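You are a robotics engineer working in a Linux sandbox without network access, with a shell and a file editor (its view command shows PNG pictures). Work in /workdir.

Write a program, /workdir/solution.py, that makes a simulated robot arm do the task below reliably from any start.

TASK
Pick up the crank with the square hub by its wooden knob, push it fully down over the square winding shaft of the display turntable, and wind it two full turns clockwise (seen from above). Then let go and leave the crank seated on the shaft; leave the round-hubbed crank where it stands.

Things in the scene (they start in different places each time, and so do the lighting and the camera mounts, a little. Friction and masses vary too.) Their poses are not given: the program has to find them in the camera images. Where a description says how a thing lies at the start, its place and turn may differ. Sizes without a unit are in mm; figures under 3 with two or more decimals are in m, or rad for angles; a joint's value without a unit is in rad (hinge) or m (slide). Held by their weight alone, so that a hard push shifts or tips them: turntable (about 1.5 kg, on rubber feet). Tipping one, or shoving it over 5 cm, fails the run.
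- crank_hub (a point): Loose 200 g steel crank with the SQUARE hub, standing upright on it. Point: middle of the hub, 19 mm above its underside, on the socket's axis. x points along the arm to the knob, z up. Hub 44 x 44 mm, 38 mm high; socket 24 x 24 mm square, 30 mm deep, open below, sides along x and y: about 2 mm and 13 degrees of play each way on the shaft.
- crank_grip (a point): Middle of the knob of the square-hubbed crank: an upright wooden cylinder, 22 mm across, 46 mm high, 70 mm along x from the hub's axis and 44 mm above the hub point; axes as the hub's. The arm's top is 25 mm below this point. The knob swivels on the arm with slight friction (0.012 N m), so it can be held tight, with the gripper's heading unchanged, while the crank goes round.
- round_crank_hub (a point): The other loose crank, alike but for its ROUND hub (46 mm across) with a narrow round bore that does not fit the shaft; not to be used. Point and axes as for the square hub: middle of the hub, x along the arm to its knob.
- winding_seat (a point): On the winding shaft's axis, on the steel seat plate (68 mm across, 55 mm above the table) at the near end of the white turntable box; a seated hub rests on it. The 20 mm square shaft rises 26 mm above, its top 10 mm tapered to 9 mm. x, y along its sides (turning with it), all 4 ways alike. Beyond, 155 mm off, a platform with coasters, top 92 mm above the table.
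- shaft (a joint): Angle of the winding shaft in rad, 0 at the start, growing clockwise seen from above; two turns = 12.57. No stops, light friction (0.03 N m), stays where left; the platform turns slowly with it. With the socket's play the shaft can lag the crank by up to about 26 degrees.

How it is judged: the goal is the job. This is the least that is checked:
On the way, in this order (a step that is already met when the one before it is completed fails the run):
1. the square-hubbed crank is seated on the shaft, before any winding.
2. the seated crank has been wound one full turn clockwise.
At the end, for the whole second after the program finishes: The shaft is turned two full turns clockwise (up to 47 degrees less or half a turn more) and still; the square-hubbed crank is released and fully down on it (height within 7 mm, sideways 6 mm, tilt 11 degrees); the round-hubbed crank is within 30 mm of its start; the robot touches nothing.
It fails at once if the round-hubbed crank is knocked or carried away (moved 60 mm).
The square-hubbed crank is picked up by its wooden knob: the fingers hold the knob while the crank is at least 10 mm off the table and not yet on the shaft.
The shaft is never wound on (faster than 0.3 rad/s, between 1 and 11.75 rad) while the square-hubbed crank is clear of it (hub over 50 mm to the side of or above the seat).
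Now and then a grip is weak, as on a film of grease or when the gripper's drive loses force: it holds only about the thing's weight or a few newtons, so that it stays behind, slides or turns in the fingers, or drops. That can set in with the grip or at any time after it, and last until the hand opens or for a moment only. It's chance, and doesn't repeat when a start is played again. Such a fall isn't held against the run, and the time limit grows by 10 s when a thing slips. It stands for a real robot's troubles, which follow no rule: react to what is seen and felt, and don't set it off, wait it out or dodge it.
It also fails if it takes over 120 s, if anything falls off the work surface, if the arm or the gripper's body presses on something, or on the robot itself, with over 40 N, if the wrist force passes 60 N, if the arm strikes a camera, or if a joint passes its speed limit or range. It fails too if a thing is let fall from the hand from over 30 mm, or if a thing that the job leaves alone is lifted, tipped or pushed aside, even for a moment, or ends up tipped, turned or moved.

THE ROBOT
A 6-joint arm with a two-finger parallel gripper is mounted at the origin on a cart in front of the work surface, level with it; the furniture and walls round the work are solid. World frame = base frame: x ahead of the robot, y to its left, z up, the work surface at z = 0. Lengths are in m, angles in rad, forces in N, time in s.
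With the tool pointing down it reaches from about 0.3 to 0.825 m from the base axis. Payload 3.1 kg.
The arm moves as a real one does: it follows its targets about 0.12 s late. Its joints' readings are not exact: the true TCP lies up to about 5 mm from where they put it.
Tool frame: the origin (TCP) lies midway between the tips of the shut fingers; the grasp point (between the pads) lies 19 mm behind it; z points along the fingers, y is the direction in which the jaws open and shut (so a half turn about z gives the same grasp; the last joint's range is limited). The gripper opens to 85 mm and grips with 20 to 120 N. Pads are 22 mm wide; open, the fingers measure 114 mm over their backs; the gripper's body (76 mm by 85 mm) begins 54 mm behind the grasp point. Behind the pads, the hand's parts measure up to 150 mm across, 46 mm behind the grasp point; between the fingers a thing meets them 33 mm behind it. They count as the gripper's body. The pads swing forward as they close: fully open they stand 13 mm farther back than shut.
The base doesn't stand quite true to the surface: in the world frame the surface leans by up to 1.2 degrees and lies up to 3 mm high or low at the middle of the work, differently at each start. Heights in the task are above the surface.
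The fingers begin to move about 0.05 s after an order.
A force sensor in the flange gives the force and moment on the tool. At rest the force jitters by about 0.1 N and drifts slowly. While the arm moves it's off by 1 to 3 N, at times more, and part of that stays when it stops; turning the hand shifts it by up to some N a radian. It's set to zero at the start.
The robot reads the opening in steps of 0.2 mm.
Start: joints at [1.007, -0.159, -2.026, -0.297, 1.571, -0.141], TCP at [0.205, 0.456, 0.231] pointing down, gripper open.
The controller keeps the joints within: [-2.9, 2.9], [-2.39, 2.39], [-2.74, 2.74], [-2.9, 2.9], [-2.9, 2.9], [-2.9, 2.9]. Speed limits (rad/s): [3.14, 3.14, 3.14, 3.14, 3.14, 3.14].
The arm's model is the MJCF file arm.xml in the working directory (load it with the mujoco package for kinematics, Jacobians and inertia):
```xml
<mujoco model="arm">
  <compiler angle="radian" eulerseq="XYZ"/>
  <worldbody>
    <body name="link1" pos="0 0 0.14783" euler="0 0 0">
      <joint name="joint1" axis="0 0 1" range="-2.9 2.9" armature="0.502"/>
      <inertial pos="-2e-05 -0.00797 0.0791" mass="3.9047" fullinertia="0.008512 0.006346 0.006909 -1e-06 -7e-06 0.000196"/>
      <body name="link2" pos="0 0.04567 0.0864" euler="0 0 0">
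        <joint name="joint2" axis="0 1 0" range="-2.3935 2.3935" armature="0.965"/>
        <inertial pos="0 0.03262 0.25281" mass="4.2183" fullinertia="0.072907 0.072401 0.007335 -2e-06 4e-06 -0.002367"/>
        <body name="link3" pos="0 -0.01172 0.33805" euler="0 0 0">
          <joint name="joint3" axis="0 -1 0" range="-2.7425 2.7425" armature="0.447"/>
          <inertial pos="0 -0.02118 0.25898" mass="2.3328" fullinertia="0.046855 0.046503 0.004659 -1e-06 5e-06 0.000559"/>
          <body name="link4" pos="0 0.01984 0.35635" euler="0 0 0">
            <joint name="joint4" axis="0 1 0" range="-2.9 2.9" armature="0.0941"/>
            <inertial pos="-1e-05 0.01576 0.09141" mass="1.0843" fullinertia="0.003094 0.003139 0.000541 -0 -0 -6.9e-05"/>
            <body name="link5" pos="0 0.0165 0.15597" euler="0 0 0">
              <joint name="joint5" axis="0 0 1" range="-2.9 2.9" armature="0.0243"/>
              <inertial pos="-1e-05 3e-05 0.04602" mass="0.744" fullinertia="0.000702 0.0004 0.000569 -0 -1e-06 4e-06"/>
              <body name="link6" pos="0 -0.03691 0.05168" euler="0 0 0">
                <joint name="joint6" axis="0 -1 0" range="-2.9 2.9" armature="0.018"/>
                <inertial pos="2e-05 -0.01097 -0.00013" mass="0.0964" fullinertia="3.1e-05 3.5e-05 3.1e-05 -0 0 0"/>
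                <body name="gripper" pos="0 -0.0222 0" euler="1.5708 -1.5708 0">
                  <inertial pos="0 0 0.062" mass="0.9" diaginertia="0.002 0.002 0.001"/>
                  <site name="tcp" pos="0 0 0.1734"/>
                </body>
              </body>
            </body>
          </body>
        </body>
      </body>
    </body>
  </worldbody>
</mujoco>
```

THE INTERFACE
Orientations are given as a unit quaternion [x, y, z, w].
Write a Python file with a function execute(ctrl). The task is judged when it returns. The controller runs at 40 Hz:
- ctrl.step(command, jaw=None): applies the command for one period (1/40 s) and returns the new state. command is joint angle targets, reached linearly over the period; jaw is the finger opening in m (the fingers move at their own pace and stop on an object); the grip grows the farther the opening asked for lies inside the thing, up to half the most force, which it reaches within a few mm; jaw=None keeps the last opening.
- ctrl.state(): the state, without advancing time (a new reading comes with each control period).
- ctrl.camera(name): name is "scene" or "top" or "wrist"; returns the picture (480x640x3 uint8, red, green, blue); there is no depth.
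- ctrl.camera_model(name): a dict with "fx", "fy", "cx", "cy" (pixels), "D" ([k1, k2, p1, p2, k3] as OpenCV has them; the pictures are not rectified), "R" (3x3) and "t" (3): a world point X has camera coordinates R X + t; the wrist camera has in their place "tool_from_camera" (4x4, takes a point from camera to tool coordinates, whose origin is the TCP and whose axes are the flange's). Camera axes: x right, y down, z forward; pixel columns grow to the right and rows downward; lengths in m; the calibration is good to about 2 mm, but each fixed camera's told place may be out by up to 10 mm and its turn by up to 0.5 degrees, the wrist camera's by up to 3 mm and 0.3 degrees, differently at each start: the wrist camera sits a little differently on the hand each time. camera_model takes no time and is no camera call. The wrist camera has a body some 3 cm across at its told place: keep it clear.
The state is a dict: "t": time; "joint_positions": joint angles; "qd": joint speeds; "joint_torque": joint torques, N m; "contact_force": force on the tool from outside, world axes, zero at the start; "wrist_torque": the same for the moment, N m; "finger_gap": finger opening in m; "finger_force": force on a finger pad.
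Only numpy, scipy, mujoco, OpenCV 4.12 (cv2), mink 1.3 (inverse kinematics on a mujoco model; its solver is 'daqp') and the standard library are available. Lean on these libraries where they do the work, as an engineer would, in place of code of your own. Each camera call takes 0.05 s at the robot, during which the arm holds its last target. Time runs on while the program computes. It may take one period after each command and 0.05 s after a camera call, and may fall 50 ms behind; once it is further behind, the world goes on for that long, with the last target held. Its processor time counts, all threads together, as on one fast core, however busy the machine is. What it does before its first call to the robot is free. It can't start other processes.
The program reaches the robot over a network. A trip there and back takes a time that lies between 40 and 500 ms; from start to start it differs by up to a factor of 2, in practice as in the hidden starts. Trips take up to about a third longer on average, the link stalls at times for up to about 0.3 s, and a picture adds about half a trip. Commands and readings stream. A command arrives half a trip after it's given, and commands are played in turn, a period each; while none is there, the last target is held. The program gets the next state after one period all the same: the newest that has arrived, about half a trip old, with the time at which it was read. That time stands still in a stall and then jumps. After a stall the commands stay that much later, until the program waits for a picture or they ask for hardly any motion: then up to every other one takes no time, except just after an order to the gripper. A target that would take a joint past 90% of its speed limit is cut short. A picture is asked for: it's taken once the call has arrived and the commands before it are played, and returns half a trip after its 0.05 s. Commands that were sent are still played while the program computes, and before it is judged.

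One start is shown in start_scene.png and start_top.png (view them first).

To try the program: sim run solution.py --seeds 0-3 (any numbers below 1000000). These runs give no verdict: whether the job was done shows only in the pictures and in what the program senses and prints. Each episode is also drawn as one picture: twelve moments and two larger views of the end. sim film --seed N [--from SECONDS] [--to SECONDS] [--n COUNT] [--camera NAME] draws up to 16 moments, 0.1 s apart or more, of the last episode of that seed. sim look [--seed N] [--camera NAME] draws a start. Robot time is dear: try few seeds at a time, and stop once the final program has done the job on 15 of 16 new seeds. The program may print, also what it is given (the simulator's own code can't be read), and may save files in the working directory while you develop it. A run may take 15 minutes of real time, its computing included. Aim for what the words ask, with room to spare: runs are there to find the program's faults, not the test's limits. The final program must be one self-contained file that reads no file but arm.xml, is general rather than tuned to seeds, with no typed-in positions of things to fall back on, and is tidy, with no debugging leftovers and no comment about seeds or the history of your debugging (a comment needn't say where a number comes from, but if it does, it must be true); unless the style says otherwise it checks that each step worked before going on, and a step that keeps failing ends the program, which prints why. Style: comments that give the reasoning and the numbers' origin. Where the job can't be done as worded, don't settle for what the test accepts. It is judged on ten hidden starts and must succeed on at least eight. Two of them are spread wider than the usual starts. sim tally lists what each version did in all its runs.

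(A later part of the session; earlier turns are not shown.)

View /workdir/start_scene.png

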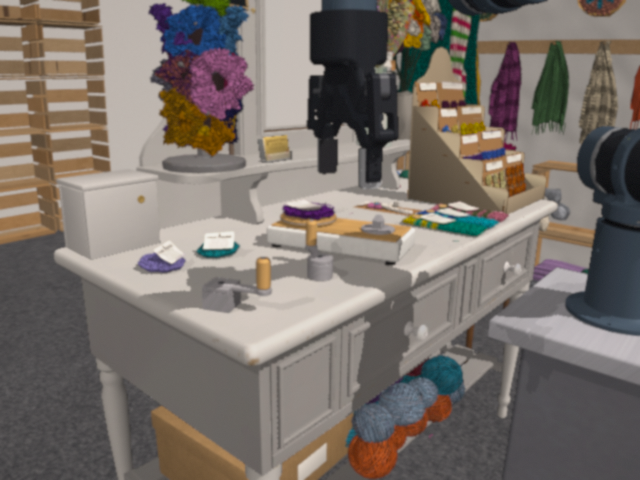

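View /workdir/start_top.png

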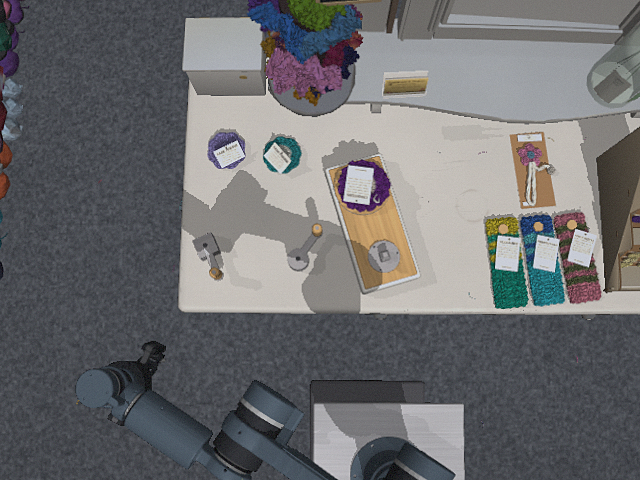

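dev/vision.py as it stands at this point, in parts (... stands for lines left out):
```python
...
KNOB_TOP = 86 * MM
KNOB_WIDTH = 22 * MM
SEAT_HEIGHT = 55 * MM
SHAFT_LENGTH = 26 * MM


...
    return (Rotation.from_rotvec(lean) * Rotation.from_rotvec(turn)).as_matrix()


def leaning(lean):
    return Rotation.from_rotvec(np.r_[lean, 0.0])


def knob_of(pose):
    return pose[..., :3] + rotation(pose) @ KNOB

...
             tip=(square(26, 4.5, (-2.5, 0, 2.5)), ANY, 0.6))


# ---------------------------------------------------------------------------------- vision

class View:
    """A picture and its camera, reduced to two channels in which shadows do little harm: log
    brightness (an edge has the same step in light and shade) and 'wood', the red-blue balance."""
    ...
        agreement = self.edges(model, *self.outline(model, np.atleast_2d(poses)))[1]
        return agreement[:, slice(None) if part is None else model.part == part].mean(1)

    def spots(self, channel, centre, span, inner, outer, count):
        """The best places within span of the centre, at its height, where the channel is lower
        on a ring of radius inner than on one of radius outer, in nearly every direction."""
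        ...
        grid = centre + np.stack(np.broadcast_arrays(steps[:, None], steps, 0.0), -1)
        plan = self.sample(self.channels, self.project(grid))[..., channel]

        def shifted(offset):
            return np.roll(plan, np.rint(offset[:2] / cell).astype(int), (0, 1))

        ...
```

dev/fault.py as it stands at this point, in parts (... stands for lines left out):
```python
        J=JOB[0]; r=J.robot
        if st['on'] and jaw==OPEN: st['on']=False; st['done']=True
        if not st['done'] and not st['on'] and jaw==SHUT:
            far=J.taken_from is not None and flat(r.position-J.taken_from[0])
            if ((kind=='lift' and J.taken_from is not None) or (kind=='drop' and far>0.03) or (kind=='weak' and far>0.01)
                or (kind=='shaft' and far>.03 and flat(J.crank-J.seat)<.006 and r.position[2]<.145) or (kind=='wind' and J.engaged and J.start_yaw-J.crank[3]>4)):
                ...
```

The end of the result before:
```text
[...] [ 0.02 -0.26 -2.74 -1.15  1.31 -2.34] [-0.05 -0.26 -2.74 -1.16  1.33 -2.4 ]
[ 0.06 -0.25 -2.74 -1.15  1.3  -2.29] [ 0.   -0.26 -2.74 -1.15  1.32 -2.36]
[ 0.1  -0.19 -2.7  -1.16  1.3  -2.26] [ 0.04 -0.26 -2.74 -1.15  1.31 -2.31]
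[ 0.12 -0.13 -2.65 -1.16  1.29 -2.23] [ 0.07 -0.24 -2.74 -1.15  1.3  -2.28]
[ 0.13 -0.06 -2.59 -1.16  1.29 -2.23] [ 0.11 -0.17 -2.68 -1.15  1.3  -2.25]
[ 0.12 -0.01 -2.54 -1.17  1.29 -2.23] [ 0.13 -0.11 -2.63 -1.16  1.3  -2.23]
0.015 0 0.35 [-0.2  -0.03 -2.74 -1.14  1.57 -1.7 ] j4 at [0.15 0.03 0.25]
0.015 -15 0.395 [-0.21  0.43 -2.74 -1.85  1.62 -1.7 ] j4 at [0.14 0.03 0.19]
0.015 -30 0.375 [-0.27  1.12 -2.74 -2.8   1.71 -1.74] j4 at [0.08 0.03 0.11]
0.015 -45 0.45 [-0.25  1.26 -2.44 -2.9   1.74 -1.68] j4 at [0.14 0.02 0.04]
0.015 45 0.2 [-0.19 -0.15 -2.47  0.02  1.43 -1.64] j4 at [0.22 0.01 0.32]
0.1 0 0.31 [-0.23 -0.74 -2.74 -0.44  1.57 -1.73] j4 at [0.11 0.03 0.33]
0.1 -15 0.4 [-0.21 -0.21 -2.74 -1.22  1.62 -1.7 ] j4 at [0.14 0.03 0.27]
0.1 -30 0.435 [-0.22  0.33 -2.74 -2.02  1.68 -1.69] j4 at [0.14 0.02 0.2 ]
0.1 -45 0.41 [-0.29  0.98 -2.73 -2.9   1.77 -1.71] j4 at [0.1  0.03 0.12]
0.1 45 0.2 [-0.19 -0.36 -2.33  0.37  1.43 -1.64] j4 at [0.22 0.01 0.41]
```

```bash
cd /workdir; python - <<'E'
def rep(a,b):
    global s
    assert s.count(a)==1,a
    s=s.replace(a,b)
def between(a,b,new):
    global s
    i=s.index(a);j=s.index(b,i);s=s[:i]+new+s[j:]
s=open('dev/vision.py').read()
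between('def leaning(','def knob_of','')
rep('''

# ---------------------------------------------------------------------------------- vision''','''

def lying_model(side):
    """The crank on its side: origin in the knob's middle, x toward the knob's free end, z up, and
    the hub toward +y or -y."""
    knob = lines([(-19, -11, 0), (18, -11, 0)], [(23, -7, 0), (23, 7, 0)],
                 [(18, 11, 0), (-19, 11, 0)])
    arm = lines(*[[(x, 16 * side, 7), (x, 44 * side, 7)] for x in (-25, -33)])
    hub = lines(*[[(x, 52 * side, 22), (x, 88 * side, 22)] for x in (-25, -63)],
                *[[(-29, y * side, 22), (-59, y * side, 22)] for y in (48, 92)])
    return Model(knob=(knob, WOOD_INSIDE, 1.0), arm=(arm, ANY, 0.5), hub=(hub, ANY, 0.5))


LYING_CRANKS = lying_model(1), lying_model(-1)


# ---------------------------------------------------------------------------------- vision''')
between('    def spots(','        def shifted','''    def plan(self, channel, centre, span, cell):
        """A level square of points round the centre, and the channel as seen at each."""
        steps = np.arange(-span, span, cell)
        grid = centre + np.stack(np.broadcast_arrays(steps[:, None], steps, 0.0), -1)
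        return grid, self.sample(self.channels, self.project(grid))[..., channel]

    def spots(self, channel, centre, span, inner, outer, count):
        """The best places within span of the centre, at its height, where the channel is lower
        on a ring of radius inner than on one of radius outer, in nearly every direction."""
        cell = (outer - inner) / 5
        grid, plan = self.plan(channel, centre, span, cell)

''')
s+='''

def find_lying_crank(view, near, span):
    """(match, pose) of a crank on its side on ground at the height of near. Its knob then shows
    as a patch of wood of about 22 x 46 mm."""
    cell = 2 * MM
    grid, wood = view.plan(WOOD, near + HUB_WIDTH / 2 * UP, span, cell)
    count, labels, stats, _ = cv2.connectedComponentsWithStats(
        np.uint8(wood > np.median(wood) + 0.22))    # pale wood stands 0.4 above white and grey
    areas = stats[:, cv2.CC_STAT_AREA] * (cell / MM) ** 2
    knobs = [grid[labels == i].mean(0) for i in range(1, count) if 600 < areas[i] < 1800]
    if not knobs:
        return 0.0, None
    places = np.vstack([lattice(knob, [-3, 0, 3], [-3, 0, 3], [0]) for knob in knobs[:20]])
    poses = poses_about(places, np.zeros(3), np.radians(range(0, 360, 3)))
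    return max((best_fit(model, view, poses, height_slack=MM, lean_slack=0.005)
                for model in LYING_CRANKS), key=lambda f: f[0])
'''
open('dev/vision.py','w').write(s)
E
cat > dev/robot.py <<'E'


# ----------------------------------------------------------------------------------- robot

class Setback(Exception):
    """A step did not work, but starting again from a fresh look may help."""


class Failure(Exception):
    """The job cannot go on."""


class Hand(namedtuple("Hand", "position heading roll pitch", defaults=(0.0, 0.0))):
    """A pose of the hand: the TCP's position, the heading of tool x (the camera's side), and its
    lean from pointing down. Pitch is about the jaws' axis, positive toward the camera's side."""

    def axes(self):
        lean = self.roll * unit(self.heading) + self.pitch * unit(self.heading + np.pi / 2)
        down = np.column_stack([unit(self.heading), unit(self.heading - np.pi / 2), -UP])
        return cv2.Rodrigues(lean)[0] @ down

    def at(self, position):
        return self._replace(position=position)

    def at_height(self, height):
        return self.at(np.r_[self.position[:2], height])

    def backed(self, distance):
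        """Drawn back along the tool's axis."""
        return self.at(self.position - distance * self.axes()[:, 2])

    def outline(self):
        return self.position + HAND_OUTLINE @ self.axes().T

    def overreach(self):
        """How far it passes the limit at the back."""
        return max(self.outline()[:, 0].max() - BACK_LIMIT, 0)


# Points on the half-open hand in the tool frame, from the given sizes and the camera's told place.
HAND_OUTLINE = np.vstack([
    lattice(0, [-11, 0, 11], [-38, -23, 23, 38], [0, -18]),     # pads
    lattice(0, [-15, 0, 15], [-45, -23, 23, 45], [-37]),        # links
    lattice(0, [-20, 0, 20], [-65, -40, 40, 65], [-65]),        # knuckles
    *(circle(0, z, 43, 12)[0] for z in (-73, -110, -150, -200)),    # body and wrist
    lattice(0, [63, 95], [-26, 5], [-128, -158])])              # camera
# The shelf behind the work and the stand on it come forward to x = 0.73 (triangulated from the
# two fixed cameras). The hand stays 20 mm short of that furniture.
BACK_LIMIT = 0.71


class Robot:
    """Straight moves of the hand. Its attribute 'hand' is the last target, not a reading."""

    PERIOD = 1 / 40

    def __init__(self, ctrl):
        self.ctrl = ctrl
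        self.arm = mink.Configuration(mujoco.MjModel.from_xml_path("arm.xml"))
        self.task = mink.FrameTask("tcp", "site", position_cost=1.0, orientation_cost=1.0)
        self.limits = [mink.ConfigurationLimit(self.arm.model, min_distance_from_limits=0.02)]
        self.wrist_lens = ctrl.camera_model("wrist")
        self.tool_from_camera = np.array(self.wrist_lens["tool_from_camera"])
        self.state = ctrl.state()
        self.start_joints = self.joints = np.array(self.state["joint_positions"])
        # With the tool pointing down, the heading is joint 1 minus joint 6.
        self.hand = Hand(self.tcp(), self.joints[0] - self.joints[5])
        self.jaw = None
        self.loads = deque(maxlen=7)

    def tool(self):
        """The tool's pose by the newest joint readings."""
        self.arm.update(np.array(self.state["joint_positions"]))
        return self.arm.get_transform_frame_to_world("tcp", "site").as_matrix()

    def tcp(self):
        return self.tool()[:3, 3]

    def solve(self, hand, joints, rounds):
        turn = mink.SO3.from_matrix(hand.axes())
        self.task.set_target(mink.SE3.from_rotation_and_translation(turn, hand.position))
        self.arm.update(joints)
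        for _ in range(rounds):
            change = mink.solve_ik(self.arm, [self.task], 1.0, "daqp", 1e-4, limits=self.limits)
            self.arm.integrate_inplace(change, 1.0)
        return self.arm.q.copy()

    def reaches(self, *hands):
        """Whether the arm takes up all these poses with some range to spare, and with its forearm
        (which ends at link 4) well above the table. Close to the base the elbow runs out."""
        for hand in hands:
            toward = bearing(hand.position)
            twist = np.clip(toward - hand.heading, -2.8, 2.8)
            joints = self.solve(hand, np.r_[toward, self.start_joints[1:5], twist], 10)
            if (np.linalg.norm(self.task.compute_error(self.arm)) > MM
                    or (np.abs(joints) > self.arm.model.jnt_range[:, 1] - 0.04).any()
                    or abs(joints[5] - twist) > 1.5
                    or self.arm.data.body("link4").xpos[2] < 0.11):
                return False
        return True

    def step(self, hand=None):
        """One period toward the given pose, or holding the last target."""
        if hand is not None:
            self.hand, self.joints = hand, self.solve(hand, self.joints, 3)
        self.state = self.ctrl.step(self.joints, self.jaw)
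        self.loads.append(np.r_[self.state["contact_force"], self.state["wrist_torque"]])

    def move(self, hand, speed=0.3, turn_rate=1.4, stop=None):
        """Ease to the pose at the given mean rates. True if stop() cut the move short."""
        start = np.hstack(self.hand)
        change = np.hstack(hand) - start
        twist = change[3] - (bearing(hand.position) - bearing(start))   # of joint 6
        turn = max(abs(twist), abs(change[3]), 2.5 * lean_of(change))
        duration = max(np.linalg.norm(change[:3]) / speed, turn / turn_rate, 0.01)
        # The root keeps short moves as gentle as those that take a second.
        steps = int(np.ceil(max(duration, np.sqrt(duration)) / self.PERIOD))
        for share in (1 - np.cos(np.pi * np.arange(1, steps + 1) / steps)) / 2:
            target = start + share * change
            self.step(Hand(target[:3], *target[3:]))
            if stop and stop():
                return True
        return False

    def settle(self, stop=None):
        """Wait until the delayed readings show the arm at its target. True if stop() came first."""
        for count in range(60):
            self.step()
            if stop and stop():
                return True
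            if count >= 6 and np.abs(self.state["joint_positions"] - self.joints).max() < 0.003:
                break
        return False

    def load(self):
        """Force and moment; the median of three readings, as single ones can spike."""
        return np.median(list(self.loads)[-3:], axis=0)

    def press_down(self, expected):
        """Lower the held crank until it meets something, expected at that TCP height. Gives the
        height at which it did, or None. In trials the arm ran on for about 0.6 s, at up to 8 N a
        millimetre: 6 mm/s thus costs some 30 N in a surprise, 2.5 mm/s some 15 N at the goal."""
        self.settle()
        zero = np.median(self.loads, axis=0)    # the sensor's zero wanders with every move

        def pushed():
            # The force is noisy while moving, so a light push must also show in the moment.
            change = self.load() - zero
            return change[2] > 7 or (change[2] > 4 and flat(change[3:]) > 0.2)

        while not pushed():
            height = self.hand.position[2]
            if height < expected - 5 * MM:
                if self.settle(pushed):
                    break
                return None
            speed = 6 * MM if height > expected + 2.5 * MM else 2.5 * MM
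            self.step(self.hand.at_height(height - speed * self.PERIOD))
        touch = self.tcp()[2]
        self.move(self.hand.at_height(touch))
        return touch

    def set_jaw(self, opening):
        """Order the opening and wait until the fingers have moved and stopped."""
        self.jaw = opening
        times, gaps = [self.state["t"]], [self.state["finger_gap"]]
        while times[-1] - times[0] < 2.0:
            self.step()
            times.append(self.state["t"])
            gaps.append(self.state["finger_gap"])
            recent = np.array(gaps)[np.array(times) >= times[-1] - 0.15]
            moved = abs(gaps[-1] - gaps[0]) > 2 * MM or abs(gaps[-1] - opening) < 2 * MM
            if moved and len(recent) > 3 and np.ptp(recent) < 0.3 * MM:
                break

    def look(self):
        """A wrist picture at rest. The call itself waits for the commands still under way; the
        steps before it cover the servo's lag."""
        for _ in range(3):
            for _ in range(14):
                self.step()
            picture = self.ctrl.camera("wrist")
            self.step()
            if np.abs(self.state["qd"]).max() < 0.04:
                break
        return View(picture, self.wrist_lens, np.linalg.inv(self.tool() @ self.tool_from_camera))

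    def look_from_top(self):
        lens = self.ctrl.camera_model("top")
        camera_from_world = np.eye(4)
        camera_from_world[:3] = np.column_stack([lens["R"], lens["t"]])
        return View(self.ctrl.camera("top"), lens, camera_from_world)


# ------------------------------------------------------------------------------------- job

# The TCP goes 16 mm past the knob's middle: the pads then cover most of the knob, while their
# tips stay 9 mm above the crank's arm.
GRIP_DEPTH = 16 * MM
GRIP_HEIGHT = KNOB[2] - GRIP_DEPTH      # of the TCP above the hub's underside
OPEN = 46 * MM      # 12 mm to spare on each side of the knob, yet slim beside the other crank
SHUT = 12 * MM      # far enough inside the knob for the full grip; an empty hand shows at once
TRAVEL_HEIGHT = SEAT_HEIGHT + KNOB_TOP + 30 * MM    # empty fingers clear even a seated crank
CARRY_HEIGHT = KNOB_TOP + 18 * MM       # a carried hub clears the other crank and the platform
# While winding, the hub is eased off the plate: a lean of 1.2 degrees between the table and the
# knob would otherwise drive it 1.5 mm into the plate on one side of the circle.
FLOAT = 2.5 * MM
PLAY = np.radians(13)
TURNS = 4 * np.pi
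OVERWIND = np.radians(10)   # so that errors of measurement do not leave the shaft short
WIND_RATE = 0.9             # rad/s; a link stall then jerks the knob at no more than 63 mm/s
UPRIGHT = np.radians(5)     # a crank leaning less than this counts as standing
FALLEN_PITCHES = np.radians([0, 13, 26, 39])    # resting on the end of its arm, it dips about 26
GOOD_MATCH = 0.6            # in trial pictures, true fits in the wrist camera were above 0.7
ATTEMPTS = 7
WORK_CENTRE, WORK_SPAN = np.array([0.55, 0.0, 0.0]), 0.55   # a square over the arm's reach ahead


class Job:
    def __init__(self, ctrl):
        self.robot = Robot(ctrl)
        self.home = self.robot.hand     # out of the top camera's way
        self.seat = None        # pose; its yaw is the shaft's, followed through all turns
        self.start_yaw = None   # the shaft's yaw before winding
        self.crank = None       # pose of the square-hubbed crank, as last seen or expected
        self.other = None       # pose of the round-hubbed crank
        self.free_spot = None   # where the square hub first stood: flat, free table
        self.platform_side = None   # direction from the seat along the turntable
        self.top_error = None   # to be added to poses from the top camera
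        self.engaged = False    # whether the crank's yaw has been matched to the shaft's
        self.taken_from = None  # pose of the hand that puts a lifted crank back
        self.blocked = []       # headings at which the fingers did not get down to the knob

    def say(self, text):
        print(f"{self.robot.state['t']:5.1f} s  {text}")

    def run(self):
        self.survey()
        self.calibrate_on_seat()
        for _ in range(ATTEMPTS):
            try:
                self.find_crank()
                if self.is_finished():
                    return
                seated = self.is_seated()
                self.grasp()
                if not seated:
                    self.carry()
                    self.insert()
                self.wind()
            except Setback as setback:
                self.say(f"setback: {setback}")
            self.let_go()
        self.travel(self.robot.hand)
        raise Failure(f"no success in {ATTEMPTS} attempts")

    def is_seated(self):
        return (flat(self.crank - self.seat) < 6 * MM and lean_of(self.crank) < UPRIGHT
                and abs(self.crank[2] - self.seat[2]) < 4.5 * MM)

    def is_finished(self):
        """Judged from a picture of the released crank."""
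        if self.is_seated() or (self.engaged and flat(self.crank - self.seat) < 6 * MM):
            self.follow_shaft()
        if not self.is_seated():
            return False
        wound = self.start_yaw - self.seat[3]
        self.say(f"crank stands {(self.crank[2] - self.seat[2]) / MM:+.1f} mm above the seat, "
                 f"shaft wound {np.degrees(wound):.0f} degrees")
        return wound > TURNS - OVERWIND

    def follow_shaft(self):
        """The hub hides the shaft, but drags it along once the play is taken up."""
        if self.engaged:
            self.seat[3] = np.clip(self.seat[3], self.crank[3] - PLAY, self.crank[3] + PLAY)
        else:   # count the shaft's yaw from the side that the crank's arm points along
            lead = self.crank[3] - self.seat[3]
            side = lead - wrap(lead, np.pi / 2)
            self.seat[3] += side
            self.start_yaw += side
            self.engaged = True

    # ---- finding things

    def survey(self):
        view = self.robot.look_from_top()
        match, self.seat = find_seat(view, WORK_CENTRE + SEAT_HEIGHT * UP, WORK_SPAN)
        cranks = find_cranks(view, WORK_CENTRE, WORK_SPAN)[:2]
        self.say(f"DBG top {match:.2f} {self.seat} {[(round(c.match,2),round(c.squareness,2)) for c in cranks]}")
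        if min(match, cranks[0].match) < 0.45:
            raise Failure("the top camera does not show the turntable and a crank")
        self.other, self.crank = (c.pose for c in sorted(cranks, key=lambda c: c.squareness))
        # 75 mm from the shaft, only the side toward the platform is still wooden deck.
        directions = np.array([unit(a) for a in np.radians(range(0, 360, 5))])
        ring = view.sample(view.channels, view.project(self.seat[:3] + 0.075 * directions[None]))
        self.platform_side = unit(bearing(ring[0, :, WOOD] @ directions))

    def see_seat(self):
        robot = self.robot
        for _ in range(3):
            match, pose = find_seat(robot.look(), self.seat[:3], 0.07)
            self.say(f"DBG seat {match:.2f} {pose}")
            if match > GOOD_MATCH:
                return pose
            robot.move(robot.hand.backed(15 * MM))      # shifts the hand's shadow
        raise Failure("the wrist camera does not see the winding seat")

    def calibrate_on_seat(self):
        """Measure the seat twice, with the hand turned half round in between. The wrist camera's
        mounting error turns with it: the mean is the seat, half the difference the error."""
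        robot, rough = self.robot, self.seat
        hand = Hand(rough[:3] + 0.08 * UP, bearing(rough) + np.pi / 2)
        self.travel(hand)
        robot.move(hand)
        first = self.see_seat()
        robot.move(robot.hand._replace(heading=hand.heading - np.pi))
        second = self.see_seat()
        error = (second - first)[:3] / 2 * [1, 1, 0]
        robot.tool_from_camera[:3, 3] -= robot.tool()[:3, :3].T @ error
        second[3] = first[3] + wrap(second[3] - first[3], np.pi / 2)
        self.seat = (first + second) / 2
        self.start_yaw = self.seat[3]
        self.top_error = (self.seat - rough) * [1, 1, 0, 0, 0, 0]
        self.crank, self.other = self.crank + self.top_error, self.other + self.top_error

    def track_seat(self, view):
        """With the hub over it, half of the plate's rim still shows: enough to follow a turntable
        that has been nudged, and to measure hub and seat in one and the same picture."""
        if flat(self.crank - self.seat) < 0.05:
            steps = range(-30, 31, 2)
            guesses = poses_about(lattice(self.seat[:3], steps, steps, [0]), np.zeros(3), [0.0])
            match, pose = best_fit(PLATE, view, guesses, height_slack=0.1 * MM, lean_slack=0.002)
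            self.say(f"DBG plate {match:.2f} {(pose - self.seat)[:2] * 1e3}")
            if match > 0.35:
                self.seat[:2] = pose[:2]

    def adopt(self, pose):
        """Take a measured crank pose, keeping count of whole turns."""
        pose[3] = self.crank[3] + wrap(pose[3] - self.crank[3])
        self.crank = pose

    def pick_out(self, view, sightings):
        """Adopt the best square-hubbed crank among the wrist camera's sightings, if any."""
        good = sorted((s for s in sightings if s.match > GOOD_MATCH), key=lambda s: -s.match)
        self.say(f"DBG crank {[(round(float(s.match),2), s.pose, round(float(s.squareness),2)) for s in good[:2]]}")
        self.other = next((s.pose for s in good if s.squareness < -0.1), self.other)
        for _, pose, squareness in good:
            if squareness > 0.1 and flat(pose - self.other) > HUB_WIDTH * 0.8:
                self.adopt(pose)
                self.track_seat(view)
                return True
        return False

    def see_crank(self, view):
        """Look for the crank in the pose expected."""
        return self.pick_out(view, find_cranks(view, self.crank[:3], 0.06, [lean_of(self.crank)]))

    def find_crank(self):
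        """Find the crank where it should be; else around that place, standing, leaning or lying;
        else through the top camera."""
        robot = self.robot
        robot.jaw = OPEN
        self.travel(self.plan_grasp().backed(0.125).at_height(0.0))
        view = robot.look()
        if self.see_crank(view):
            return
        table = 0.0 if self.free_spot is None else self.free_spot[2]
        near = np.r_[self.crank[:2], table]
        match, lying = find_lying_crank(view, near, 0.2)
        self.say(f"DBG lying {match:.2f} {lying}")
        grounds = np.linspace(0, SEAT_HEIGHT + SHAFT_LENGTH, 4)     # from table to shaft's tip
        if self.pick_out(view, [sighting for ground in grounds for sighting in
                                find_cranks(view, near + ground * UP, 0.18, FALLEN_PITCHES)]):
            return
        if match > 0.5 and self.free_spot is not None:
            self.stand_up(lying)
            raise Setback("the crank lay on its side and has been stood up")
        self.travel(self.home)
        view = robot.look_from_top()
        found = [sighting[:2] for ground in (0.0, SEAT_HEIGHT) for sighting in
                 find_cranks(view, WORK_CENTRE + ground * UP, WORK_SPAN, FALLEN_PITCHES)]
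        found.append(find_lying_crank(view, WORK_CENTRE, WORK_SPAN))
        for match, pose in sorted(found, key=lambda f: -f[0]):
            if match > 0.5 and flat(pose + self.top_error - self.other) > HUB_WIDTH * 0.8:
                self.adopt(pose + self.top_error)
                raise Setback("no square hub at the expected place; trying where the top camera "
                              "sees one")
        raise Failure("the square-hubbed crank is not to be seen in a pose that can be grasped")

    # ---- planning

    def crowding(self, hand):
        """By how much the hand lacks 10 mm of room beside or above the other things, which are
        taken as upright cylinders (middle, radius, top); four cover the turntable's box."""
        platform = self.seat[:3] + 0.155 * self.platform_side
        things = [(knob_of(self.other), KNOB_WIDTH / 2, KNOB_TOP),
                  (self.other[:3], HUB_WIDTH / 2, HUB_HEIGHT), (platform, 0.055, PLATFORM_TOP)]
        things += [(middle, 0.06, SEAT_HEIGHT) for middle in np.linspace(self.seat[:3], platform, 4)]
        points = hand.outline()
        room = min(np.maximum(flat(points - middle) - radius, points[:, 2] - top).min()
                   for middle, radius, top in things)
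        return max(10 * MM - room, 0)

    def hazard(self, hand):
        """A cost in radians of turning: 10 mm of lacking room weighs like a quarter turn."""
        return 160 * (self.crowding(hand) + hand.overreach())

    def can_wind(self, hand):
        """Whether the hand gets all round the shaft with this heading and lean."""
        height = self.seat[2] + GRIP_HEIGHT
        hands = [hand.at(self.seat[:3] + ARM * unit(bearing(self.seat) + a)).at_height(height)
                 for a in np.arange(4) * np.pi / 2]
        return max(h.overreach() for h in hands) < 10 * MM and self.robot.reaches(*hands)

    @staticmethod
    def choose(options, cost, possible):
        """The cheapest option that is possible."""
        for option in sorted(options, key=cost):
            if possible(option):
                return option
        raise Failure("the arm cannot reach a pose that the next step needs")

    def crank_lean(self):
        return self.crank[4:] * (lean_of(self.crank) > UPRIGHT)

    def on_knob(self, hand):
        return hand.at(knob_of(self.crank)).backed(-GRIP_DEPTH)

    def plan_grasp(self):
        """The jaws should close along the crank's arm: the hub's weight then bears on the pads'
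        faces and not on their friction. A leaning crank is taken across, so that neither finger
        meets the table. Between these two, the camera sees the hub. The hand may also pitch about
        the jaws' axis, which the round knob does not mind: to keep off the shelf, to reach in
        close to the base, or to stay near the vertical on a leaning crank."""
        best_side = np.pi / 2 if lean_of(self.crank) < 2 * UPRIGHT else 0.0
        seated = self.is_seated()

        def cost(hand):
            hub_side = abs(wrap(self.crank[3] + np.pi - hand.heading))
            return (abs(hub_side - best_side) + 10 * max(hub_side - 1.65, 0)
                    + 3 * np.hypot(hand.roll, hand.pitch) + self.hazard(hand)
                    + sum(abs(wrap(hand.heading - h, np.pi)) < 0.6 for h in self.blocked)
                    + 0.05 * abs(hand.heading - self.robot.hand.heading))

        headings = bearing(knob_of(self.crank)) + np.linspace(-2.7, 2.7, 73)
        hands = [self.on_knob(Hand(None, heading, *turned(self.crank_lean(), -heading) + [0, pitch]))
                 for heading in headings for pitch in np.radians([0, 20, -20])]
        return self.choose(hands, cost, lambda hand: self.robot.reaches(hand, hand.backed(0.06))
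                           and (not seated or self.can_wind(hand)))

    def over_shaft(self, offset, height):
        """The hand that puts the hub, at this offset from the TCP, at that height and square with
        the shaft: on the nearest of its four sides, preferring those that allow winding."""
        hands = [self.robot.hand._replace(
                     position=np.r_[self.seat[:2] - turned(offset, turn), height - offset[2]],
                     heading=self.robot.hand.heading + turn)
                 for turn in wrap(self.seat[3] - self.crank[3], np.pi / 2)
                 + np.pi / 2 * np.arange(-2, 3)]
        return self.choose(
            hands,
            lambda hand: (abs(hand.heading - self.robot.hand.heading) + self.hazard(hand)
                          + 2 * (not self.can_wind(hand))),
            lambda hand: self.robot.reaches(hand, hand.at_height(self.seat[2] - offset[2])))

    # ---- handling

    def travel(self, hand):
        """Take the empty hand to a pose, or to TRAVEL_HEIGHT above it. It turns only where the
        camera, 0.1 m from its axis, cannot swing into the furniture."""
        robot = self.robot

        def raised(h):
            return h.at_height(max(h.position[2], TRAVEL_HEIGHT))

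        def drawn_in(h):
            return raised(h.at(np.minimum(h.position, [BACK_LIMIT - 0.1, np.inf, np.inf])))

        robot.move(raised(robot.hand), speed=0.15)
        if abs(hand.heading - robot.hand.heading) > 0.3:
            robot.move(drawn_in(robot.hand))
            robot.move(drawn_in(hand))
        robot.move(raised(hand))

    def holding(self):
        return abs(self.robot.state["finger_gap"] - KNOB_WIDTH) < 4 * MM

    def gripping_firmly(self):
        return self.holding() and self.robot.state["finger_force"] > 20     # of about 60 N

    def close_on_knob(self, hand):
        robot = self.robot
        robot.move(hand.backed(0.045), speed=0.1)
        zero = robot.load()
        # Where the fingers might hit something, go slowly enough to stop despite the delay.
        speed = 5 * MM if self.crowding(hand) > 7 * MM else 0.05
        if robot.move(hand, speed, stop=lambda: np.linalg.norm((robot.load() - zero)[:3]) > 8):
            self.blocked.append(hand.heading)
            robot.move(hand.backed(0.06), speed=0.1)
            raise Setback("the fingers hit something on the way down")
        robot.settle()
        robot.set_jaw(SHUT)
        self.say(f"DBG grasped {robot.state['finger_gap']} {robot.state['finger_force']:.0f} {np.hstack(hand)} crowd {self.crowding(hand):.4f}")
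        if not self.gripping_firmly():
            raise Setback("no firm grip on the knob")

    def grasp(self):
        robot = self.robot
        seated = self.is_seated()
        hand = self.plan_grasp()
        above = hand.backed(0.125)
        if (flat(above.position - robot.hand.position) > 0.04
                or abs(hand.heading - robot.hand.heading) > 0.3):
            self.travel(above)
        # A last look from close by, with the fingertips 20 mm short of the knob's top.
        robot.move(hand.backed(0.06), speed=0.15)
        if (not self.see_crank(robot.look())
                or np.linalg.norm(self.on_knob(hand).position - hand.position) > 15 * MM):
            raise Setback("the crank is not where it seemed to be")
        if self.free_spot is None:
            self.free_spot = self.crank[:3].copy()
        hand = self.on_knob(hand)
        self.close_on_knob(hand)
        if seated:
            robot.move(hand.at(hand.position + FLOAT * UP))
        else:
            roll, pitch = turned(self.crank_lean(), -hand.heading)
            ground = self.crank[2] - HUB_WIDTH / 2 * np.sin(np.hypot(roll, pitch))
            righted = hand._replace(roll=hand.roll - roll, pitch=hand.pitch - pitch)
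            self.taken_from = righted.at_height(ground + GRIP_HEIGHT)
            self.engaged = False

    def check_hold(self):
        """Measure the crank in the hand, where it may have swivelled or slid. Gives the hub's
        offset from the TCP."""
        robot = self.robot
        view = robot.look()
        middle = robot.hand.at(robot.tcp()).backed(GRIP_DEPTH).position
        knobs = lattice(middle, [-4, 0, 4], [-4, 0, 4], range(-15, 4, 3))
        yaws = self.crank[3] + np.radians(range(-36, 37, 2))
        match, pose = best_fit(SQUARE_CRANK, view, poses_about(knobs, KNOB, yaws))
        self.say(f"DBG hold {match:.2f} {pose} knob-mid {(knob_of(pose) - middle) * 1e3} ff {robot.state['finger_force']:.0f}")
        if match < GOOD_MATCH or lean_of(pose) > UPRIGHT or not self.holding():
            raise Setback("the crank has slipped in the fingers")
        self.adopt(pose)
        self.track_seat(view)
        return pose[:3] - robot.tcp()

    def carry_to(self, hand, speed=0.15):
        """Gently, since only 0.012 N m of friction keeps the crank from swivelling."""
        robot = self.robot
        start_heading = robot.hand.heading
        lost = robot.move(hand, speed, turn_rate=0.8, stop=lambda: not self.holding())
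        self.crank[3] += robot.hand.heading - start_heading
        knob = robot.tcp() if lost else hand.position
        self.crank[:2] = (knob - ARM * unit(self.crank[3]))[:2]
        if lost:
            self.crank[2] = self.free_spot[2]
            raise Setback("the crank has left the fingers")

    def carry(self):
        """Prove the grip just off the ground, where a fall is harmless; then go to the shaft."""
        robot = self.robot
        height = self.taken_from.position[2] + 15 * MM
        self.carry_to(robot.hand.at_height(height), speed=0.04)
        self.carry_to(self.taken_from.at_height(height))    # rights a leaning crank
        offset = self.check_hold()
        if abs(offset[2] + GRIP_HEIGHT) > 6 * MM or not self.gripping_firmly():
            raise Setback("the grip is too weak to lift the crank")
        goal = self.over_shaft(offset, CARRY_HEIGHT)
        self.carry_to(robot.hand.at_height(max(goal.position[2], height)), speed=0.12)
        self.carry_to(goal)

    def line_up(self):
        """Hover over the shaft until a picture shows the hub well within what the taper (7 mm)
        and the play (13 degrees) will take in; the rest of the error is moved out unseen."""
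        for _ in range(4):
            offset = self.check_hold()
            hover = self.seat[2] + SHAFT_LENGTH + 6 * MM
            goal = self.over_shaft(offset, hover)
            if (flat(self.crank - self.seat) < 4 * MM
                    and abs(goal.heading - self.robot.hand.heading) < PLAY / 3):
                self.carry_to(goal, speed=0.05)
                return offset
            self.carry_to(goal.at(goal.position + 10 * MM * UP), speed=0.05)
        raise Setback("cannot line the hub up with the shaft")

    def insert(self):
        robot = self.robot
        for _ in range(3):
            seated_height = self.seat[2] - self.line_up()[2]
            hover = robot.hand
            touch = robot.press_down(seated_height)
            self.say(f"DBG touch {touch} expected {seated_height}")
            if touch is None or touch < seated_height + 4 * MM:
                self.taken_from = None      # it is over the shaft: letting go here is safe
                self.crank[:3] = self.seat[:3]
                if touch is None:
                    raise Setback("felt no seat, so the knob has slid in the fingers")
                robot.move(hover.at_height(touch + FLOAT))
                return
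            self.say(f"the hub stuck {(touch - seated_height) / MM:.0f} mm above the seat")
            self.carry_to(hover.at(hover.position + 10 * MM * UP), speed=0.04)
        raise Setback("the hub does not go down over the shaft")

    def wind(self):
        """Lead the knob round the shaft with the hand's heading unchanged."""
        robot = self.robot
        offset = self.check_hold()
        # A knob that leans in the hand would make the hub rise and fall as it goes round.
        if not self.is_seated() or lean_of(self.crank - self.seat) > np.radians(2.5):
            raise Setback("the crank does not sit true in the hand and on the seat")
        self.follow_shaft()
        hand = robot.hand
        if not self.can_wind(hand):
            raise Setback("winding needs another grip")
        self.say("crank seated; winding")
        tcp_to_knob = offset + knob_of(self.crank) - self.crank[:3]
        centre = np.r_[(self.seat[:3] - tcp_to_knob)[:2], hand.position[2]]
        first = self.crank[3] + wrap(bearing(hand.position - centre) - self.crank[3])
        last = self.start_yaw - TURNS - OVERWIND - PLAY
        misfit = flat(hand.position - centre) - ARM     # fades out in the first radian
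        angle, rate, strain = first, 0.0, 0.0

        def trouble():
            nonlocal strain
            # The moment is the cleanest sign of side force: 1.6 N m is about 9 N at the knob,
            # enough to drag the turntable. Smoothing over 0.4 s lets brief rubs pass.
            strain += (flat(robot.load()[3:]) - strain) * robot.PERIOD / 0.4
            if not self.gripping_firmly() or strain > 1.6:
                return True
            self.crank[3] = angle + wrap(bearing(robot.tcp() - centre) - angle)
            return False

        while angle > last and not trouble():
            # Speeds up and brakes at 1.5 rad/s^2.
            rate = min(rate + 1.5 * robot.PERIOD, WIND_RATE, np.sqrt(3 * (angle - last)) + 0.02)
            angle -= rate * robot.PERIOD
            radius = ARM + misfit * np.exp(2 * (angle - first))
            robot.step(hand.at(centre + radius * unit(angle)))
        if angle > last or robot.settle(trouble):
            raise Setback("the crank binds" if self.gripping_firmly() else "lost grip in winding")
        robot.press_down(centre[2] - FLOAT)

    def let_go(self):
        """Open the hand; a crank that still hangs in it is first put back where it was taken."""
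        robot, back = self.robot, self.taken_from
        self.taken_from = None
        if back is not None and self.holding():
            # A slipped crank hangs lower, by as much as the 40 mm of knob that lay on the pads.
            try:
                if flat(back.position - robot.hand.position) > 5 * MM:
                    high = CARRY_HEIGHT + GRIP_HEIGHT + 25 * MM
                    self.carry_to(robot.hand.at_height(high), speed=0.1)
                    self.carry_to(back.at_height(high))
                self.carry_to(back.at_height(min(back.position[2] + 45 * MM,
                                                 robot.hand.position[2])), speed=0.1)
                robot.press_down(back.position[2])
                self.crank[2:] = back.position[2] - GRIP_HEIGHT, self.crank[3], 0.0, 0.0
            except Setback as setback:
                self.say(f"setback: {setback}")
        if robot.jaw != OPEN:
            robot.set_jaw(OPEN)
            robot.move(robot.hand.backed(0.05), speed=0.1)

    def stand_up(self, lying):
        """Lift a crank that lies on its side by the knob. It swivels until the hub hangs below;
        pitching the hand a quarter turn then brings the knob upright and the hub out to the side,
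        and it is set down where it first stood. The quarter turn is shared between a lean one way
        at taking and a lean the other way at setting down."""
        robot = self.robot
        depth = 10 * MM     # a fingertip's corner then stays 7 mm above the table
        high = 0.2          # the hanging hub, 0.11 m from the grip at most, clears everything
        plans = []
        for facing, side in ((lying[3], 1), (lying[3] + np.pi, -1)):
            toward = bearing(lying)
            for pitch in side * np.radians([45, 30, 20]):
                take = Hand(lying[:3], toward + wrap(facing - toward), 0.0, pitch).backed(-depth)
                for heading in bearing(self.free_spot) + np.linspace(-2.6, 2.6, 21):
                    knob = self.free_spot - side * ARM * unit(heading) + KNOB[2] * UP
                    put = Hand(knob, heading, 0.0, pitch - side * np.pi / 2).backed(-depth)
                    plans.append((take, put))
        take, put = self.choose(
            plans,
            lambda plan: (sum(map(self.hazard, plan)) + 2 * abs(plan[1].pitch)
                          + 0.2 * abs(plan[1].heading - plan[0].heading)),
            lambda plan: robot.reaches(*plan, *(hand.at_height(high) for hand in plan)))
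        self.say(f"DBG stand up {np.hstack(take)} {np.hstack(put)} {self.hazard(take)} {self.hazard(put)}")
        self.travel(take.backed(0.08))
        robot.move(take.backed(0.08), speed=0.15)
        self.crank = np.r_[lying[:2], self.free_spot[2], self.crank[3], 0.0, 0.0]
        self.close_on_knob(take)
        self.carry_to(take.at_height(high), speed=0.08)
        self.carry_to(put.at_height(high))
        self.carry_to(put.at(put.position + 12 * MM * UP), speed=0.1)
        robot.press_down(put.position[2])
        yaw = bearing(put.position - self.free_spot)
        self.adopt(np.r_[self.free_spot, yaw, 0.0, 0.0])


def execute(ctrl):
    np.set_printoptions(precision=4, suppress=True, linewidth=250)  # DBG
    job = Job(ctrl)
    try:
        job.run()
        job.say("done")
    except Failure as failure:
        job.say(f"giving up: {failure}")
E
sed -i 's/^SHAFT_LENGTH = 26 \* MM/&\nPLATFORM_TOP = 92 * MM/' dev/vision.py
sed -i 's/r\.position/r.hand.position/g; s/J.taken_from\[0\]/J.taken_from.position/' dev/fault.py
sh dev/mk.sh
cat > dev/t6.py <<'E'
import pickle,sys,time;sys.path.insert(0,'.')
from solution import *
np.set_printoptions(precision=3,suppress=True,linewidth=200)
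D=pickle.load(open('data/r_8683687.pkl','rb'));L=D['log']
class C:
    q=L[0][2]['joint_positions'];n=0;jaw=.085
    def camera_model(s,n): return D['M'][n]
    def state(s): return dict(L[0][2],joint_positions=s.q,t=s.n/40,finger_gap=max(s.jaw,.021),finger_force=60)
    def step(s,q,j):
        global mx; mx=max(mx,np.abs(q-s.q).max()*40); s.q=q;s.n+=1;s.jaw=j or s.jaw; return s.state()
    def camera(s,n): return s.im
mx=0;c=C();J=Job(c);r=J.robot
for n,im,i in D['pics'][6:]:
    if n=='top': c.im=im;v=r.look_from_top();near,sp=WORK_CENTRE,.55
    else:
        r.state=L[i][2];v=View(im,r.wrist_lens,np.linalg.inv(r.tool()@r.tool_from_camera));near,sp=np.array([.46,.27,-.002]),.2
    t=time.process_time();print(n,find_lying_crank(v,near,sp),time.process_time()-t)
for n,im,i in D['pics'][:5]:
    if n=='top': c.im=im;v=r.look_from_top();near,sp=WORK_CENTRE,.55
    else:
        r.state=L[i][2];v=View(im,r.wrist_lens,np.linalg.inv(r.tool()@r.tool_from_camera));near,sp=np.r_[r.tcp()[:2],0],.2
    print('false',n,find_lying_crank(v,near,sp)[0])
def mk():
    c=C();J=Job(c);J.seat=np.array([.48,-.05,.055,0,0,0]);J.platform_side=unit(0);J.other=np.array([.45,.41,0,0,0,0]);J.free_spot=np.array([.455,.285,0]);J.crank=np.r_[J.free_spot,0,0,0];J.robot.jaw=OPEN;return J
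for x in(.4,.5,.58):
  for a in np.arange(8)*np.pi/4:
    J=mk();mx=0;t=time.process_time();J.robot.press_down=lambda h:h
    try: J.stand_up(np.array([x,.2,.022,a,0,0]))
    except Failure as f: print(x,a,f)
    print('   t',J.robot.state['t'],'qd %.2f'%mx)
for p in((.39,.05,3.1),(.39,.1,3.6),(.62,.15,0.1),(.64,.17,0),(.5,.3,1),(.45,.08,-1.57)):
    J=mk();J.crank=np.array([p[0],p[1],0,p[2],0,0]);t=time.process_time();h=J.plan_grasp();print(p,np.hstack(h),J.hazard(h),time.process_time()-t)
for x in(.36,.38,.39,.4,.56,.58):
    J=mk();J.seat[0]=x;J.crank=J.seat.copy();t=time.process_time();h=J.plan_grasp();print(x,np.hstack(h),time.process_time()-t)
E
python dev/t6.py; python dev/t1.py | awk '{print $4,$5,$6,$8,$9,$11}' | tr '\n' ';'
```

```text
wrist (np.float64(0.7183202114897098), array([ 0.528,  0.183,  0.021,  3.788,  0.   , -0.   ])) 0.3163571049999998
top (np.float64(0.7387265862119227), array([ 0.523,  0.195,  0.022,  3.815, -0.   , -0.   ])) 4.283146236
wrist (np.float64(0.7242903129519417), array([ 0.527,  0.185,  0.02 ,  3.794, -0.001, -0.   ])) 0.30579603600000027
top (np.float64(0.7461009752061798), array([ 0.523,  0.195,  0.022,  3.815, -0.   , -0.   ])) 1.1341699200000015
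wrist (np.float64(0.7186406941009891), array([ 0.528,  0.185,  0.02 ,  3.796, -0.001, -0.   ])) 0.17896356099999977
top (np.float64(0.7421058468334076), array([ 0.523,  0.195,  0.022,  3.816, -0.   , -0.   ])) 0.4865704139999991
false top 0.3900218610865324
false wrist 0.0
false wrist 0.0
false wrist 0.34418782645557744
false wrist 0.2480322947634185
  0.0 s  DBG stand up [ 0.393  0.2    0.015 -0.     0.     0.785] [ 0.394  0.299  0.056 -0.22   0.    -0.785] 0 0
  4.5 s  DBG grasped 0.021 60 [ 0.393  0.2    0.015 -0.     0.     0.785] crowd 0.0000
   t 13.025 qd 1.19
  0.0 s  DBG stand up [0.395 0.195 0.015 0.785 0.    0.785] [ 0.425  0.23   0.056  1.08   0.    -0.785] 0 0
  4.5 s  DBG grasped 0.021 60 [0.395 0.195 0.015 0.785 0.    0.785] crowd 0.0000
   t 13.025 qd 1.19
  0.0 s  DBG stand up [0.4   0.193 0.015 1.571 0.    0.785] [ 0.457  0.222  0.056  1.6    0.    -0.785] 0 0
  4.5 s  DBG grasped 0.021 60 [0.4   0.193 0.015 1.571 0.    0.785] crowd 0.0000
   t 13.025 qd 1.19
  0.0 s  DBG stand up [0.405 0.195 0.015 2.356 0.    0.785] [ 0.501  0.242  0.056  2.38   0.    -0.785] 0 0
  4.5 s  DBG grasped 0.021 60 [0.405 0.195 0.015 2.356 0.    0.785] crowd 0.0000
   t 13.025 qd 1.46
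  0.0 s  DBG stand up [ 0.405  0.2    0.013  0.     0.    -0.524] [ 0.515  0.272  0.058 -0.22   0.     1.047] 0 0
  4.0 s  DBG grasped 0.021 60 [ 0.405  0.2    0.013  0.     0.    -0.524] crowd 0.0000
   t 12.575 qd 1.67
  0.0 s  DBG stand up [ 0.404  0.204  0.013  0.785  0.    -0.524] [ 0.515  0.272  0.058 -0.22   0.     1.047] 0 0
  4.1 s  DBG grasped 0.021 60 [ 0.404  0.204  0.013  0.785  0.    -0.524] crowd 0.0000
   t 12.65 qd 1.66
  0.0 s  DBG stand up [ 0.4    0.207  0.015  1.571  0.    -0.785] [0.437 0.345 0.056 1.86  0.    0.785] 0 0
  4.5 s  DBG grasped 0.021 60 [ 0.4    0.207  0.015  1.571  0.    -0.785] crowd 0.0000
   t 13.025 qd 2.04
  0.0 s  DBG stand up [ 0.395  0.205  0.015  2.356  0.    -0.785] [0.409 0.328 0.056 2.38  0.    0.785] 0 0
  4.5 s  DBG grasped 0.021 60 [ 0.395  0.205  0.015  2.356  0.    -0.785] crowd 0.0000
   t 13.05 qd 2.94
  0.0 s  DBG stand up [0.493 0.2   0.015 0.    0.    0.785] [ 0.394  0.299  0.056 -0.22   0.    -0.785] 0 0
  4.5 s  DBG grasped 0.021 60 [0.493 0.2   0.015 0.    0.    0.785] crowd 0.0000
   t 13.05 qd 1.54
  0.0 s  DBG stand up [0.495 0.195 0.015 0.785 0.    0.785] [ 0.425  0.23   0.056  1.08   0.    -0.785] 0 0
  4.5 s  DBG grasped 0.021 60 [0.495 0.195 0.015 0.785 0.    0.785] crowd 0.0000
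   t 13.025 qd 1.45
  0.0 s  DBG stand up [0.5   0.193 0.015 1.571 0.    0.785] [ 0.457  0.222  0.056  1.6    0.    -0.785] 0 0
  4.5 s  DBG grasped 0.021 60 [0.5   0.193 0.015 1.571 0.    0.785] crowd 0.0000
   t 13.025 qd 1.19
  0.0 s  DBG stand up [0.505 0.195 0.015 2.356 0.    0.785] [ 0.501  0.242  0.056  2.38   0.    -0.785] 0 0
  4.5 s  DBG grasped 0.021 60 [0.505 0.195 0.015 2.356 0.    0.785] crowd 0.0000
   t 13.025 qd 1.90
  0.0 s  DBG stand up [ 0.505  0.2    0.013  0.     0.    -0.524] [ 0.515  0.272  0.058 -0.22   0.     1.047] 0 0
  4.2 s  DBG grasped 0.021 60 [ 0.505  0.2    0.013  0.     0.    -0.524] crowd 0.0000
   t 12.775 qd 1.64
  0.0 s  DBG stand up [ 0.504  0.204  0.013  0.785  0.    -0.524] [ 0.515  0.272  0.058 -0.22   0.     1.047] 0 0
  4.3 s  DBG grasped 0.021 60 [ 0.504  0.204  0.013  0.785  0.    -0.524] crowd 0.0000
   t 12.875 qd 1.22
  0.0 s  DBG stand up [ 0.5    0.207  0.015  1.571  0.    -0.785] [0.437 0.345 0.056 1.86  0.    0.785] 0 0
  4.5 s  DBG grasped 0.021 60 [ 0.5    0.207  0.015  1.571  0.    -0.785] crowd 0.0000
   t 13.025 qd 1.91
  0.0 s  DBG stand up [ 0.495  0.205  0.015  2.356  0.    -0.785] [0.409 0.328 0.056 2.38  0.    0.785] 0 0
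  4.5 s  DBG grasped 0.021 60 [ 0.495  0.205  0.015  2.356  0.    -0.785] crowd 0.0000
   t 13.075 qd 2.81
  0.0 s  DBG stand up [0.577 0.2   0.013 0.    0.    0.349] [ 0.41   0.326  0.06  -0.74   0.    -1.222] 1.5823648298976423 0
  4.5 s  DBG grasped 0.021 60 [0.577 0.2   0.013 0.    0.    0.349] crowd 0.0000
   t 13.125 qd 1.19
  0.0 s  DBG stand up [0.575 0.195 0.015 0.785 0.    0.785] [ 0.425  0.23   0.056  1.08   0.    -0.785] 0.3331223575870723 0
  4.6 s  DBG grasped 0.021 60 [0.575 0.195 0.015 0.785 0.    0.785] crowd 0.0000
   t 13.2 qd 5.36
  0.0 s  DBG stand up [0.58  0.193 0.015 1.571 0.    0.785] [ 0.457  0.222  0.056  1.6    0.    -0.785] 0 0
  4.5 s  DBG grasped 0.021 60 [0.58  0.193 0.015 1.571 0.    0.785] crowd 0.0000
   t 13.05 qd 1.19
  0.0 s  DBG stand up [0.585 0.195 0.015 2.356 0.    0.785] [ 0.501  0.242  0.056  2.38   0.    -0.785] 0 0
  4.5 s  DBG grasped 0.021 60 [0.585 0.195 0.015 2.356 0.    0.785] crowd 0.0000
   t 13.025 qd 2.02
  0.0 s  DBG stand up [ 0.585  0.2    0.013  0.     0.    -0.524] [ 0.515  0.272  0.058 -0.22   0.     1.047] 0 0
  4.4 s  DBG grasped 0.021 60 [ 0.585  0.2    0.013  0.     0.    -0.524] crowd 0.0000
   t 12.975 qd 1.42
  0.0 s  DBG stand up [ 0.584  0.204  0.013  0.785  0.    -0.524] [ 0.515  0.272  0.058 -0.22   0.     1.047] 0 0
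  4.5 s  DBG grasped 0.021 60 [ 0.584  0.204  0.013  0.785  0.    -0.524] crowd 0.0000
   t 13.05 qd 1.19
  0.0 s  DBG stand up [ 0.58   0.207  0.015  1.571  0.    -0.785] [0.437 0.345 0.056 1.86  0.    0.785] 0 0
  4.7 s  DBG grasped 0.021 60 [ 0.58   0.207  0.015  1.571  0.    -0.785] crowd 0.0000
   t 13.225 qd 1.63
  0.0 s  DBG stand up [ 0.575  0.205  0.015  2.356  0.    -0.785] [0.409 0.328 0.056 2.38  0.    0.785] 0.33312235758705455 0
  4.8 s  DBG grasped 0.021 60 [ 0.575  0.205  0.015  2.356  0.    -0.785] crowd 0.0000
   t 13.325 qd 2.43
(0.39, 0.05, 3.1) [0.319 0.048 0.048 1.364 0.    0.349] 0 0.10051817600000135
(0.39, 0.1, 3.6) [ 0.325  0.074  0.048  2.008  0.    -0.349] 0 0.09107055599999825
(0.62, 0.15, 0.1) [0.695 0.156 0.048 2.924 0.    0.349] 0.5273476750560313 0.06779780199999763
(0.64, 0.17, 0) [0.715 0.169 0.048 2.935 0.    0.349] 3.7227445597616438 0.09211512499999941
(0.5, 0.3, 1) [0.538 0.359 0.047 2.538 0.    0.   ] 0 0.09879092999999983
(0.45, 0.08, -1.57) [0.45  0.01  0.047 2.047 0.    0.   ] 1.560283014450152 0.08855144800000048
0.36 [ 0.43  -0.045  0.103  1.534  0.    -0.349] 0.3571432659999978
0.38 [ 0.45  -0.045  0.103  1.539  0.    -0.349] 0.3984477939999991
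0.39 [ 0.46  -0.045  0.103  1.542  0.    -0.349] 0.47905256299999976
0.4 [ 0.47  -0.05   0.102  1.544  0.     0.   ] 0.1418077259999997
0.56 [ 0.63  -0.05   0.102  1.571  0.     0.   ] 0.10467483000000044
0.58 [ 0.65  -0.05   0.102  1.573  0.     0.   ] 0.11037443100000033
0.80 0.86 sq-0.56 0.74 sq0.07 0.51;0.78 0.85 sq-0.63 0.85 sq0.22 0.44;0.73 0.86 sq-0.52 0.79 sq0.20 0.44;0.88 0.72 sq0.21 0.70 sq-0.37 0.40;0.88 0.86 sq-0.51 0.83 sq0.15 0.36;0.87 0.82 sq0.26 0.77 sq-0.56 0.40;0.79 0.73 sq0.16 0.59 sq-0.04 0.55;0.78 0.84 sq-0.50 0.82 sq0.12 0.43;0.71 0.80 sq0.14 0.77 sq-0.53 0.45;0.90 0.74 sq-0.42 0.68 sq0.01 0.46;0.86 0.84 sq-0.59 0.76 sq0.23 0.38;0.79 0.83 sq0.25 0.81 sq-0.53 0.43;0.83 0.80 sq0.07 0.71 sq-0.28 0.42;0.83 0.79 sq-0.47 0.74 sq0.04 0.44;0.85 0.89 sq-0.66 0.81 sq0.13 0.41;0.85 0.90 sq-0.65 0.83 sq0.17 0.44;0.87 0.84 sq-0.52 0.77 sq0.25 0.44;0.66 0.82 sq-0.61 0.80 sq0.21 0.45;0.79 0.88 sq-0.59 0.78 sq0.19 0.45;0.85 0.83 sq0.13 0.80 sq-0.49 0.43;0.69 0.82 sq0.15 0.79 sq-0.37 0.48;0.82 0.73 sq0.09 0.62 sq-0.13 0.48;0.76 0.80 sq-0.46 0.77 sq0.07 0.44;0.82 0.92 sq-0.62 0.83 sq0.21 0.44;0.77 0.85 sq0.21 0.80 sq-0.57 0.50;0.78 0.80 sq-0.58 0.78 sq0.14 0.43;0.90 0.90 sq-0.67 0.79 sq0.17 0.45;0.81 0.84 sq0.30 0.75 sq-0.51 0.48;0.76 0.79 sq-0.43 0.79 sq0.10 0.51;0.82 0.76 sq0.25 0.75 sq-0.31 0.45;0.72 0.84 sq-0.57 0.82 sq0.26 0.44;
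```

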